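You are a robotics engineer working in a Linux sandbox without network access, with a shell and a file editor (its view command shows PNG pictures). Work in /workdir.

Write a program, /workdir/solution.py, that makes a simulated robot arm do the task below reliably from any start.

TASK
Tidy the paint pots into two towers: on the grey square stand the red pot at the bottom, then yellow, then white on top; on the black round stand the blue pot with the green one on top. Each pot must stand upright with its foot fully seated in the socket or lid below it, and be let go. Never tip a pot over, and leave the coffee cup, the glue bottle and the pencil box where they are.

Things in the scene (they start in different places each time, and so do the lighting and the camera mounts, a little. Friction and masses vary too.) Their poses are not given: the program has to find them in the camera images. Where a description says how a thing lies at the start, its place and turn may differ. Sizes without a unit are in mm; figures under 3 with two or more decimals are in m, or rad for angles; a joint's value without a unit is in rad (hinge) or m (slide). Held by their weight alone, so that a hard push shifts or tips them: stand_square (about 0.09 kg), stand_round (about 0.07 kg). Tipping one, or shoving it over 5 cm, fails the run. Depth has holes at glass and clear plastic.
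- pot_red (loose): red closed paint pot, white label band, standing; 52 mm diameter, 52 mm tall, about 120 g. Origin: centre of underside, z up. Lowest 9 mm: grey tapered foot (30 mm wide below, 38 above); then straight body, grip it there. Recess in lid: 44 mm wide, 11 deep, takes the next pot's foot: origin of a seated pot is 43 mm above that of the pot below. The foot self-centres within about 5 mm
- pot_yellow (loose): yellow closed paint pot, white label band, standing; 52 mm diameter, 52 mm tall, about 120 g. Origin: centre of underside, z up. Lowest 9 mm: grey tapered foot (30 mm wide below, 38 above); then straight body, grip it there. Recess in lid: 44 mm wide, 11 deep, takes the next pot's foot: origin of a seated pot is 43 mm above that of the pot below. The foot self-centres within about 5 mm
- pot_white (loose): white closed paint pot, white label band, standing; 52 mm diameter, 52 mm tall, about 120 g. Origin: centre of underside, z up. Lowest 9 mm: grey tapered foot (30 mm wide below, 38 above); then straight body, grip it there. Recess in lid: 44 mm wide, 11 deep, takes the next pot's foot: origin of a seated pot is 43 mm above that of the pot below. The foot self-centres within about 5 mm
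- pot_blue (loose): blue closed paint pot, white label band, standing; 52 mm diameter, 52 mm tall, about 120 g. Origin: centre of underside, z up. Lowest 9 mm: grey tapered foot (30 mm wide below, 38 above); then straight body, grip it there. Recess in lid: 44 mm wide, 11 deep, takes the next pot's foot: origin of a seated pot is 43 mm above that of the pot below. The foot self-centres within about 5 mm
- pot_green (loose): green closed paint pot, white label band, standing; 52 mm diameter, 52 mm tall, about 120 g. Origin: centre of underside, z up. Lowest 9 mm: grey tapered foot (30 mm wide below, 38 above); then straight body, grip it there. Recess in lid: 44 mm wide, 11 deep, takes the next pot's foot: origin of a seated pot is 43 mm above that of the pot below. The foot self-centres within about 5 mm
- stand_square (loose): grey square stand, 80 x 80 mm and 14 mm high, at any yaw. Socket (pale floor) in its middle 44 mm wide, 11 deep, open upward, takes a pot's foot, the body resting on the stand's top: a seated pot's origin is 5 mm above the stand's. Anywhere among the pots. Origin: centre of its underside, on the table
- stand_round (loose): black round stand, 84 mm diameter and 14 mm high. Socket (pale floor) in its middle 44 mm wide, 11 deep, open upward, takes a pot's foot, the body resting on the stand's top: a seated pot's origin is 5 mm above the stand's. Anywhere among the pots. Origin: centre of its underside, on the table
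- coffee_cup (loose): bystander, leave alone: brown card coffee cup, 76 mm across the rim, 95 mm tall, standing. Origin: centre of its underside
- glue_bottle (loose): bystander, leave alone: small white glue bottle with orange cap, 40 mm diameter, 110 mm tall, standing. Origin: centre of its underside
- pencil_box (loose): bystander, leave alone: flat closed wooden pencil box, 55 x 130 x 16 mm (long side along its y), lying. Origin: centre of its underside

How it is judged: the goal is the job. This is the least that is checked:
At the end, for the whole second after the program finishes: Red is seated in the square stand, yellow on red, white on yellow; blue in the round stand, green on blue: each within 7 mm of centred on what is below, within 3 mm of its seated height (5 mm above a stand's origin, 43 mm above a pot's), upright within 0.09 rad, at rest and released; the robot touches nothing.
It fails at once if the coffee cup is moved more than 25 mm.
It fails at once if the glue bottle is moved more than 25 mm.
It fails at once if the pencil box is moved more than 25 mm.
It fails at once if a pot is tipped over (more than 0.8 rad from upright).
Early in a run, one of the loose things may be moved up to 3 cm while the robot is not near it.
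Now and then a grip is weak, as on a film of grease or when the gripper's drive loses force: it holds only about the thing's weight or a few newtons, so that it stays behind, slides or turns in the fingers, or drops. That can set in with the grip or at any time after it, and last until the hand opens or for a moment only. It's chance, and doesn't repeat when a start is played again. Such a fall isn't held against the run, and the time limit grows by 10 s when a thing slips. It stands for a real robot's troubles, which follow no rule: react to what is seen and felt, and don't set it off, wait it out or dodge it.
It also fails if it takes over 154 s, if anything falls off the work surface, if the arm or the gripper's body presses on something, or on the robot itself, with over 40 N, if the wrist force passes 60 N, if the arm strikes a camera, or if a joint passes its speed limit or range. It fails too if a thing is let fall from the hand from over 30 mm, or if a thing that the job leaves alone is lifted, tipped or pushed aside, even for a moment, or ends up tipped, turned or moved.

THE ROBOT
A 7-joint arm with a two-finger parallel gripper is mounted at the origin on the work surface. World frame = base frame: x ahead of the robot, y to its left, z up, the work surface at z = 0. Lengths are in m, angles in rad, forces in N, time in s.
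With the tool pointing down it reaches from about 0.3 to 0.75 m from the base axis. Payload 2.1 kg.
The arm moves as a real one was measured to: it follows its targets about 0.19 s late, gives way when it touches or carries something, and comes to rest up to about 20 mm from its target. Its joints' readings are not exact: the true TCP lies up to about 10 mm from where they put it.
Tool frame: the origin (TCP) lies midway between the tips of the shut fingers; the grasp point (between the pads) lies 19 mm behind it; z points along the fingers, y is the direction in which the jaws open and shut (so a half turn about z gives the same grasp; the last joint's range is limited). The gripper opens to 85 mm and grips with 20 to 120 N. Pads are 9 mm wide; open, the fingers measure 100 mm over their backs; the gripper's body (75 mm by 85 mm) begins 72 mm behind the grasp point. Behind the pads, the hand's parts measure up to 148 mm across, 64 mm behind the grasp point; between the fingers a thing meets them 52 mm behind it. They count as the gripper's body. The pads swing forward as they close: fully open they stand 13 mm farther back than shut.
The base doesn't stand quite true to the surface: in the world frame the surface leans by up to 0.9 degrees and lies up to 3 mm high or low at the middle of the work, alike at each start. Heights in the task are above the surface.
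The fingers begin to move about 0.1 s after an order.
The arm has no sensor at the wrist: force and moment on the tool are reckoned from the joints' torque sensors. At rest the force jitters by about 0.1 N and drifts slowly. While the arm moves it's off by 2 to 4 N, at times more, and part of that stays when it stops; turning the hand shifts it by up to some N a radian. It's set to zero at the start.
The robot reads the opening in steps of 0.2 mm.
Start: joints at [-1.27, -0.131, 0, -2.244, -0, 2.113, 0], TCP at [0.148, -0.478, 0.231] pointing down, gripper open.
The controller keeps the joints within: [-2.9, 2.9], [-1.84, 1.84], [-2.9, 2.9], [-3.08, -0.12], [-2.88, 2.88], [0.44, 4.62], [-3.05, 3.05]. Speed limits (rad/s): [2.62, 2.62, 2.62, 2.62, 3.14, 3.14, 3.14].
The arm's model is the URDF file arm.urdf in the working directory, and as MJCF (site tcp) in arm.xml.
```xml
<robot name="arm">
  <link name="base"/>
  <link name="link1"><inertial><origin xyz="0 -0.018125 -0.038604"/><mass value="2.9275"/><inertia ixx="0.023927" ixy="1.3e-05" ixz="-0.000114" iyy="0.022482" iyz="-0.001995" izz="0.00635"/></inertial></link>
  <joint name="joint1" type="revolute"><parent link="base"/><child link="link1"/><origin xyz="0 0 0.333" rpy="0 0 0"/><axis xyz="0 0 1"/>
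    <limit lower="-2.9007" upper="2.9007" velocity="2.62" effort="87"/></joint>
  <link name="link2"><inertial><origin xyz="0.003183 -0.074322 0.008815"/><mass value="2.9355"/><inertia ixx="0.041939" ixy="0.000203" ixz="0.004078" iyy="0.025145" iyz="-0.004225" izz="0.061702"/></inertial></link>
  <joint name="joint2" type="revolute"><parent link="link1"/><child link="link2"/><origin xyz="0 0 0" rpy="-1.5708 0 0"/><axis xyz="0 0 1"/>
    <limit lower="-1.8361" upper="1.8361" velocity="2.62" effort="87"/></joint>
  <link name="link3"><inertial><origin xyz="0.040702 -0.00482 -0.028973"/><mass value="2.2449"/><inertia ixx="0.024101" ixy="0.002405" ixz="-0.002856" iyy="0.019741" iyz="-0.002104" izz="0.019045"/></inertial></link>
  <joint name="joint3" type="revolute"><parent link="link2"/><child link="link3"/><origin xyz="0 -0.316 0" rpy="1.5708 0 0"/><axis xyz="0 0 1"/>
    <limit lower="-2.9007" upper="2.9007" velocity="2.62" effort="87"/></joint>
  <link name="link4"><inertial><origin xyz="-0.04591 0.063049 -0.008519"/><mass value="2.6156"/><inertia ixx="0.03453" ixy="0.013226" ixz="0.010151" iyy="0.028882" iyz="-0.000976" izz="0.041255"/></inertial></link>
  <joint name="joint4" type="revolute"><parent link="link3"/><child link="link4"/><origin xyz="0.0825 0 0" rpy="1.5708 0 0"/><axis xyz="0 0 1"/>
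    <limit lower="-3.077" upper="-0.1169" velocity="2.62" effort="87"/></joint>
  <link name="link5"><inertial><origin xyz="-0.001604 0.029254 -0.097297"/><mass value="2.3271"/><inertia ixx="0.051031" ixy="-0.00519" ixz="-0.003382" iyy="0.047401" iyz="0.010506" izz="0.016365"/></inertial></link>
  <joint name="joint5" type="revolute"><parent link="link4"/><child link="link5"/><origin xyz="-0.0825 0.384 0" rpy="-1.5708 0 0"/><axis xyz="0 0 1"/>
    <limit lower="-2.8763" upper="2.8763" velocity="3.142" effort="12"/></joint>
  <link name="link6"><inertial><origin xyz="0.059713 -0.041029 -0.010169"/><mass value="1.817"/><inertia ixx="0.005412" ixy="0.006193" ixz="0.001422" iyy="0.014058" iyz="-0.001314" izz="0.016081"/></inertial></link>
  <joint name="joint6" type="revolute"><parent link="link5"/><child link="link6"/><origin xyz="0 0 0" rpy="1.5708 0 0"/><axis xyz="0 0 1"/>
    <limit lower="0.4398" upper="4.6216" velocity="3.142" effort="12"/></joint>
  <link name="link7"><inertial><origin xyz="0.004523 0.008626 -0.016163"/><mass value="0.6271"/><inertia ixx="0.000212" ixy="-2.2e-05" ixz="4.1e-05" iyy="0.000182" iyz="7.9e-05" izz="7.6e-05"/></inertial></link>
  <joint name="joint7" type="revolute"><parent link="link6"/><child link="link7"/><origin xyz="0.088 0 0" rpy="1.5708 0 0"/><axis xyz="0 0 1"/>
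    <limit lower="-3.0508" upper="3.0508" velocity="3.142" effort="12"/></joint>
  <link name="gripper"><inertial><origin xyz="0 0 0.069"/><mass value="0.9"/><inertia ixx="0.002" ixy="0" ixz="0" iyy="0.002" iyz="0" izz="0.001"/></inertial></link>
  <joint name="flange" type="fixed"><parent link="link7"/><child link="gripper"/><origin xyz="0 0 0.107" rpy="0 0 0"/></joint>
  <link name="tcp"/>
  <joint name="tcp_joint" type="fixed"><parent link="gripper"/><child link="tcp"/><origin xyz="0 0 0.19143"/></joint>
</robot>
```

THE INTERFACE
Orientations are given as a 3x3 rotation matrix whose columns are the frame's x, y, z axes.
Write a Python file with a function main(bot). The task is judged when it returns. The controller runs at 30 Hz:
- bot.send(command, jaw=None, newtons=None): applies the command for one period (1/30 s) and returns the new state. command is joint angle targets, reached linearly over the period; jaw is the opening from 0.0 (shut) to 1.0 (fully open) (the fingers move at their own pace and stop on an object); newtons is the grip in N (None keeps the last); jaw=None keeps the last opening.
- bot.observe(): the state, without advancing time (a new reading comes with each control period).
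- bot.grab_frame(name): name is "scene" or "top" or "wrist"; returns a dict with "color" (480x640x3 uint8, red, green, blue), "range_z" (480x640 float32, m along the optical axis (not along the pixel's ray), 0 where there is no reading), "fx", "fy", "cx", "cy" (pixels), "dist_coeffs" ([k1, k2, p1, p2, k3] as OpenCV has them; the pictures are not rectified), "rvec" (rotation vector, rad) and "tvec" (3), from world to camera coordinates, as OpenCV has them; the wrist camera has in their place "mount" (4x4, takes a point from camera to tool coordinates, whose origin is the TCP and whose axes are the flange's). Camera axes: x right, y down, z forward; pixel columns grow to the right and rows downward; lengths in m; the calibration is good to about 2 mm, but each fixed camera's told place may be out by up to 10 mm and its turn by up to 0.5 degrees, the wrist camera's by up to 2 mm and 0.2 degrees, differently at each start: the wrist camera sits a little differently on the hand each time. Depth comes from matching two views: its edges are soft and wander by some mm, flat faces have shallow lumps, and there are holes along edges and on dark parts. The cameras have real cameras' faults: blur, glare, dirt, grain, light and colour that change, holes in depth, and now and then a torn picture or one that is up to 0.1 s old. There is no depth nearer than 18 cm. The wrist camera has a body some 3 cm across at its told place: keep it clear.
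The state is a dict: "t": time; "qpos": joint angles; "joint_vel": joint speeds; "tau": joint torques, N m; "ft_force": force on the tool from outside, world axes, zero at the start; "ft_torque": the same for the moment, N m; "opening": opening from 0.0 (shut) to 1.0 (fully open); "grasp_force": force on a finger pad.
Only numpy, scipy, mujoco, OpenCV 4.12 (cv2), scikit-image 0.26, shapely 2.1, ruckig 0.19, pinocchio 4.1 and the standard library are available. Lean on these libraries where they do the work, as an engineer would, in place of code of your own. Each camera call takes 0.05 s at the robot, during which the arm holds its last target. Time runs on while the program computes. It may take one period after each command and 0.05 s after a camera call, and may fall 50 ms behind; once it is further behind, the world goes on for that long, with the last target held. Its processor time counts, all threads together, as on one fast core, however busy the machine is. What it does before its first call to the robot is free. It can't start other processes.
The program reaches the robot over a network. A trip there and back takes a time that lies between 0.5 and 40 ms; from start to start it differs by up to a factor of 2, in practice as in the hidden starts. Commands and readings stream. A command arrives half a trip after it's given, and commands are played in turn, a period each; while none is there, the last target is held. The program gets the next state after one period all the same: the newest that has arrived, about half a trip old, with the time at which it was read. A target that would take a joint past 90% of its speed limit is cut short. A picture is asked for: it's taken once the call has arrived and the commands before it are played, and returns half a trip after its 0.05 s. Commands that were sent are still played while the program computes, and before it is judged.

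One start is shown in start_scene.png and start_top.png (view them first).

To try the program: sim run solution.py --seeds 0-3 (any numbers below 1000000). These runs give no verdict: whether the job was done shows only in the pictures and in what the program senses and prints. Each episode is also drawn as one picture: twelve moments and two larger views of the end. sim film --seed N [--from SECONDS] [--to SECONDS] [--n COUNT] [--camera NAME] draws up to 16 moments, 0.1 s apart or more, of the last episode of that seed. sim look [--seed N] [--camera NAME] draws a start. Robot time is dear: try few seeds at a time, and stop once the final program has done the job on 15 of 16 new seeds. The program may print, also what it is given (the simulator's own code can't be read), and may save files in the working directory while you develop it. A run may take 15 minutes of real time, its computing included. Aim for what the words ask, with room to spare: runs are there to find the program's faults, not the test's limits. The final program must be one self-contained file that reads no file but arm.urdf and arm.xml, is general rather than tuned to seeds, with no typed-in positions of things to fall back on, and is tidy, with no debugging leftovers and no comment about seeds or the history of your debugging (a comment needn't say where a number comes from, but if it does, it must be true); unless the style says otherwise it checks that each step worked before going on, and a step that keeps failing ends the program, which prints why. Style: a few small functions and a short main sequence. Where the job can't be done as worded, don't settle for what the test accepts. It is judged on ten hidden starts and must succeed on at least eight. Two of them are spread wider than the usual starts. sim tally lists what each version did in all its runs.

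```bash
cd /workdir; ls -la; cat arm.xml; sim --help; nproc
```

View /workdir/start_scene.png

View /workdir/start_top.png

```text
total 684
drwxr-xr-x  3 agent agent   4096 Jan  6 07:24 .
drwxr-xr-x 23 root  root    4096 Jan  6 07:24 ..
-rw-r--r--  1 agent agent   3549 Jan  1  1970 arm.urdf
-rw-r--r--  1 agent agent   2522 Jan  1  1970 arm.xml
drwxr-xr-x  2 agent agent   4096 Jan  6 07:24 pics
-rw-r--r--  1 agent agent 297954 Jan  1  1970 start_scene.png
-rw-r--r--  1 agent agent 378626 Jan  1  1970 start_top.png
<mujoco model="arm">
  <compiler angle="radian" eulerseq="XYZ"/>
  <worldbody>
    <body name="link1" pos="0 0 0.333" euler="0 0 0">
      <joint name="joint1" axis="0 0 1" range="-2.9007 2.9007" armature="0.187"/>
      <inertial pos="0 -0.018125 -0.038604" mass="2.9275" fullinertia="0.023927 0.022482 0.00635 1.3e-05 -0.000114 -0.001995"/>
      <body name="link2" pos="0 0 0" euler="-1.5708 0 0">
        <joint name="joint2" axis="0 0 1" range="-1.8361 1.8361" armature="0.0886"/>
        <inertial pos="0.003183 -0.074322 0.008815" mass="2.9355" fullinertia="0.041939 0.025145 0.061702 0.000203 0.004078 -0.004225"/>
        <body name="link3" pos="0 -0.316 0" euler="1.5708 0 0">
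          <joint name="joint3" axis="0 0 1" range="-2.9007 2.9007" armature="0.0942"/>
          <inertial pos="0.040702 -0.00482 -0.028973" mass="2.2449" fullinertia="0.024101 0.019741 0.019045 0.002405 -0.002856 -0.002104"/>
          <body name="link4" pos="0.0825 0 0" euler="1.5708 0 0">
            <joint name="joint4" axis="0 0 1" range="-3.077 -0.1169" armature="0.119"/>
            <inertial pos="-0.04591 0.063049 -0.008519" mass="2.6156" fullinertia="0.03453 0.028882 0.041255 0.013226 0.010151 -0.000976"/>
            <body name="link5" pos="-0.0825 0.384 0" euler="-1.5708 0 0">
              <joint name="joint5" axis="0 0 1" range="-2.8763 2.8763" armature="0.0706"/>
              <inertial pos="-0.001604 0.029254 -0.097297" mass="2.3271" fullinertia="0.051031 0.047401 0.016365 -0.00519 -0.003382 0.010506"/>
              <body name="link6" pos="0 0 0" euler="1.5708 0 0">
                <joint name="joint6" axis="0 0 1" range="0.4398 4.6216" armature="0.0382"/>
                <inertial pos="0.059713 -0.041029 -0.010169" mass="1.817" fullinertia="0.005412 0.014058 0.016081 0.006193 0.001422 -0.001314"/>
                <body name="link7" pos="0.088 0 0" euler="1.5708 0 0">
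                  <joint name="joint7" axis="0 0 1" range="-3.0508 3.0508" armature="0.0348"/>
                  <inertial pos="0.004523 0.008626 -0.016163" mass="0.6271" fullinertia="0.000212 0.000182 7.6e-05 -2.2e-05 4.1e-05 7.9e-05"/>
                  <body name="gripper" pos="0 0 0.107" euler="0 0 0">
                    <inertial pos="0 0 0.069" mass="0.9" diaginertia="0.002 0.002 0.001"/>
                    <site name="tcp" pos="0 0 0.19143"/>
                  </body>
                </body>
              </body>
            </body>
          </body>
        </body>
      </body>
    </body>
  </worldbody>
</mujoco>usage: sim [-h] {run,look,film,tally} ...

positional arguments:
  {run,look,film,tally}

options:
  -h, --help            show this help message and exit
4
```

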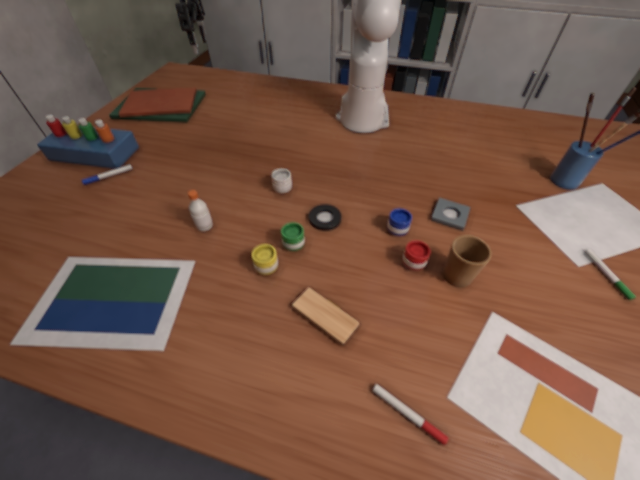

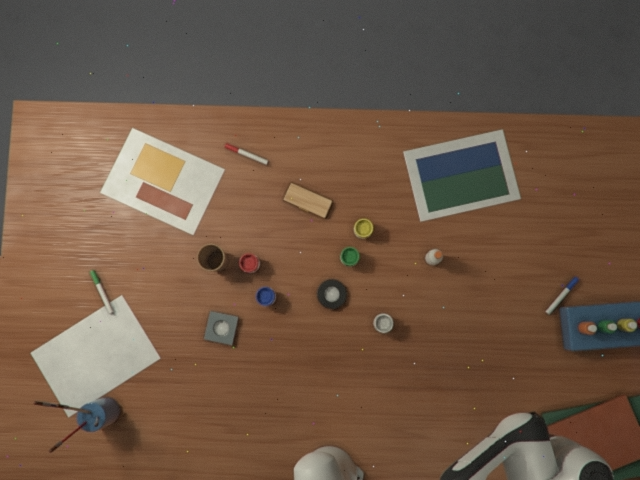

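```bash
cd /workdir; for c in run look film tally; do sim $c --help; done; ls pics; which python python3; python3 -c "import cv2,scipy,mujoco,matplotlib; print('ok')"
```

```text
usage: sim run [-h] [--seeds SEEDS] [--film] program

positional arguments:
  program

options:
  -h, --help     show this help message and exit
  --seeds SEEDS
  --film
usage: sim look [-h] [--seed SEED] [--camera CAMERA]

options:
  -h, --help       show this help message and exit
  --seed SEED
  --camera CAMERA
usage: sim film [-h] [--seed SEED] [--from START] [--to STOP] [--n N]
                [--camera CAMERA]

options:
  -h, --help       show this help message and exit
  --seed SEED
  --from START
  --to STOP
  --n N
  --camera CAMERA
usage: sim tally [-h] [program]

positional arguments:
  program

options:
  -h, --help  show this help message and exit
/bin/python
/bin/python3
Traceback (most recent call last):
  File "<string>", line 1, in <module>
    import cv2,scipy,mujoco,matplotlib; print('ok')
    ^^^^^^^^^^^^^^^^^^^^^^^^^^^^^^^^^^
ModuleNotFoundError: No module named 'matplotlib'
```

```bash
cd /workdir; mkdir -p data; cat > probe0.py <<'E'
import numpy as np, pickle, time, os
def main(bot):
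    out={n:[bot.grab_frame(n) for _ in range(3)] for n in ('top','scene','wrist')}
    out['s']=bot.observe()
    k=int(abs(out['top'][0]['tvec'][0])*1e6)
    pickle.dump(out,open(f'data/p0_{k}.pkl','wb'))
    print(k,out['s'])
    for n in ('top','scene','wrist'):
        print(n,{a:b for a,b in out[n][0].items() if a not in('color','range_z')})
E
sim run probe0.py --seeds 0-1; for s in 2 3 4 5 6 7; do sim look --seed $s --camera top; done; ls pics data
```

```text
seed 0: ran (1.81 s)
  peaks (forces smoothed over 0.04 s; joint_speed as a share of its limit): {'wrist_N': 0.06, 'joint_speed': 0.0}
  printed:
    6474 {'t': 0.5083, 'qpos': array([-1.27000021e+00, -1.30821060e-01, -4.87561092e-07, -2.24724840e+00,
            1.57913633e-06,  2.11249962e+00, -7.75347541e-08]), 'joint_vel': array([ 7.89374092e-04,  3.95388139e-04, -1.91458386e-05,  6.75923223e-04,
            2.40033482e-04, -3.11644139e-04, -3.63832622e-04]), 'tau': array([ 1.58602951e-01, -2.66632986e+01, -3.03548126e-03,  2.34266622e+01,
            7.79282708e-01,  2.34438225e+00,  3.28269705e-02]), 'ft_force': array([-0.22616506, -0.66343837, -0.20272911]), 'ft_torque': array([-0.12159059,  0.03507504, -0.02913322]), 'grasp_force': 0.0, 'opening': 1.0011475409836064}
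    top {'fx': 605.0666666666666, 'fy': 605.0666666666666, 'cx': 336.3, 'cy': 253.76666666666665, 'dist_coeffs': array([-0.0024,  0.    ,  0.    ,  0.    ,  0.    ]), 'rvec': array([ 2.15174179, -2.17416797,  0.11708542]), 'tvec': array([0.00647457, 0.59709547, 1.6325914 ])}
    scene {'fx': 327.9555555555555, 'fy': 327.9555555555555, 'cx': 319.5, 'cy': 239.5, 'dist_coeffs': array([-0.0058,  0.0002,  0.    ,  0.    ,  0.    ]), 'rvec': array([ 1.54683582,  2.10589924, -0.75938984]), 'tvec': array([ 0.15758984, -0.40627171,  1.15156384])}
    wrist {'fx': 485.0, 'fy': 485.0, 'cx': 310.5, 'cy': 219.0, 'dist_coeffs': array([ 0.16, -0.22,  0.  ,  0.  ,  0.  ]), 'mount': array([[ 4.03102847e-04,  9.61450555e-01,  2.74977576e-01,
            -7.91644426e-02],
           [-9.99999670e-01,  1.93470874e-04,  7.89482684e-04,
            -1.61804323e-02],
           [ 7.05848413e-04, -2.74977803e-01,  9.61450316e-01,
            -1.71501698e-01],
           [ 0.00000000e+00,  0.00000000e+00,  0.00000000e+00,
             1.00000000e+00]])}
seed 1: ran (1.79 s)
  peaks (forces smoothed over 0.04 s; joint_speed as a share of its limit): {'wrist_N': 0.06, 'joint_speed': 0.0}
  printed:
    35005 {'t': 0.4917, 'qpos': array([-1.26999693e+00, -1.30820718e-01,  1.48156250e-06, -2.24724754e+00,
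            8.68694049e-08,  2.11249900e+00,  1.52796230e-08]), 'joint_vel': array([-3.48153117e-04, -1.62527564e-04, -2.23444732e-04, -1.28071291e-04,
            7.12765237e-05, -6.46828418e-05,  3.30200198e-04]), 'tau': array([ -0.0934358 , -26.65091499,  -0.23713803,  23.74428539,
             0.70073705,   2.5846721 ,   0.08516146]), 'ft_force': array([-0.09443064,  0.15261152, -0.20819289]), 'ft_torque': array([ 0.0256401 , -0.0009037 , -0.00922012]), 'grasp_force': 0.0, 'opening': 1.0011475409836064}
    top {'fx': 605.0666666666666, 'fy': 605.0666666666666, 'cx': 336.3, 'cy': 253.76666666666665, 'dist_coeffs': array([-0.0024,  0.    ,  0.    ,  0.    ,  0.    ]), 'rvec': array([ 2.134036  , -2.17834438,  0.11621356]), 'tvec': array([0.0350054 , 0.58692175, 1.64888242])}
    scene {'fx': 327.9555555555555, 'fy': 327.9555555555555, 'cx': 319.5, 'cy': 239.5, 'dist_coeffs': array([-0.0058,  0.0002,  0.    ,  0.    ,  0.    ]), 'rvec': array([ 1.5926314 ,  2.03522575, -0.75790705]), 'tvec': array([ 0.11529909, -0.41694472,  1.13258997])}
    wrist {'fx': 485.0, 'fy': 485.0, 'cx': 310.5, 'cy': 219.0, 'dist_coeffs': array([ 0.16, -0.22,  0.  ,  0.  ,  0.  ]), 'mount': array([[ 4.03102847e-04,  9.61450555e-01,  2.74977576e-01,
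            -7.91643455e-02],
           [-9.99999670e-01,  1.93470874e-04,  7.89482684e-04,
            -1.61806249e-02],
           [ 7.05848413e-04, -2.74977803e-01,  9.61450316e-01,
            -1.71499121e-01],
           [ 0.00000000e+00,  0.00000000e+00,  0.00000000e+00,
             1.00000000e+00]])}
2 run
picture: /workdir/pics/look_1.png
picture: /workdir/pics/look_2.png
picture: /workdir/pics/look_3.png
picture: /workdir/pics/look_4.png
picture: /workdir/pics/look_5.png
picture: /workdir/pics/look_6.png
data:
p0_35005.pkl
p0_6474.pkl

pics:
look_1.png
look_2.png
look_3.png
look_4.png
look_5.png
look_6.png
```

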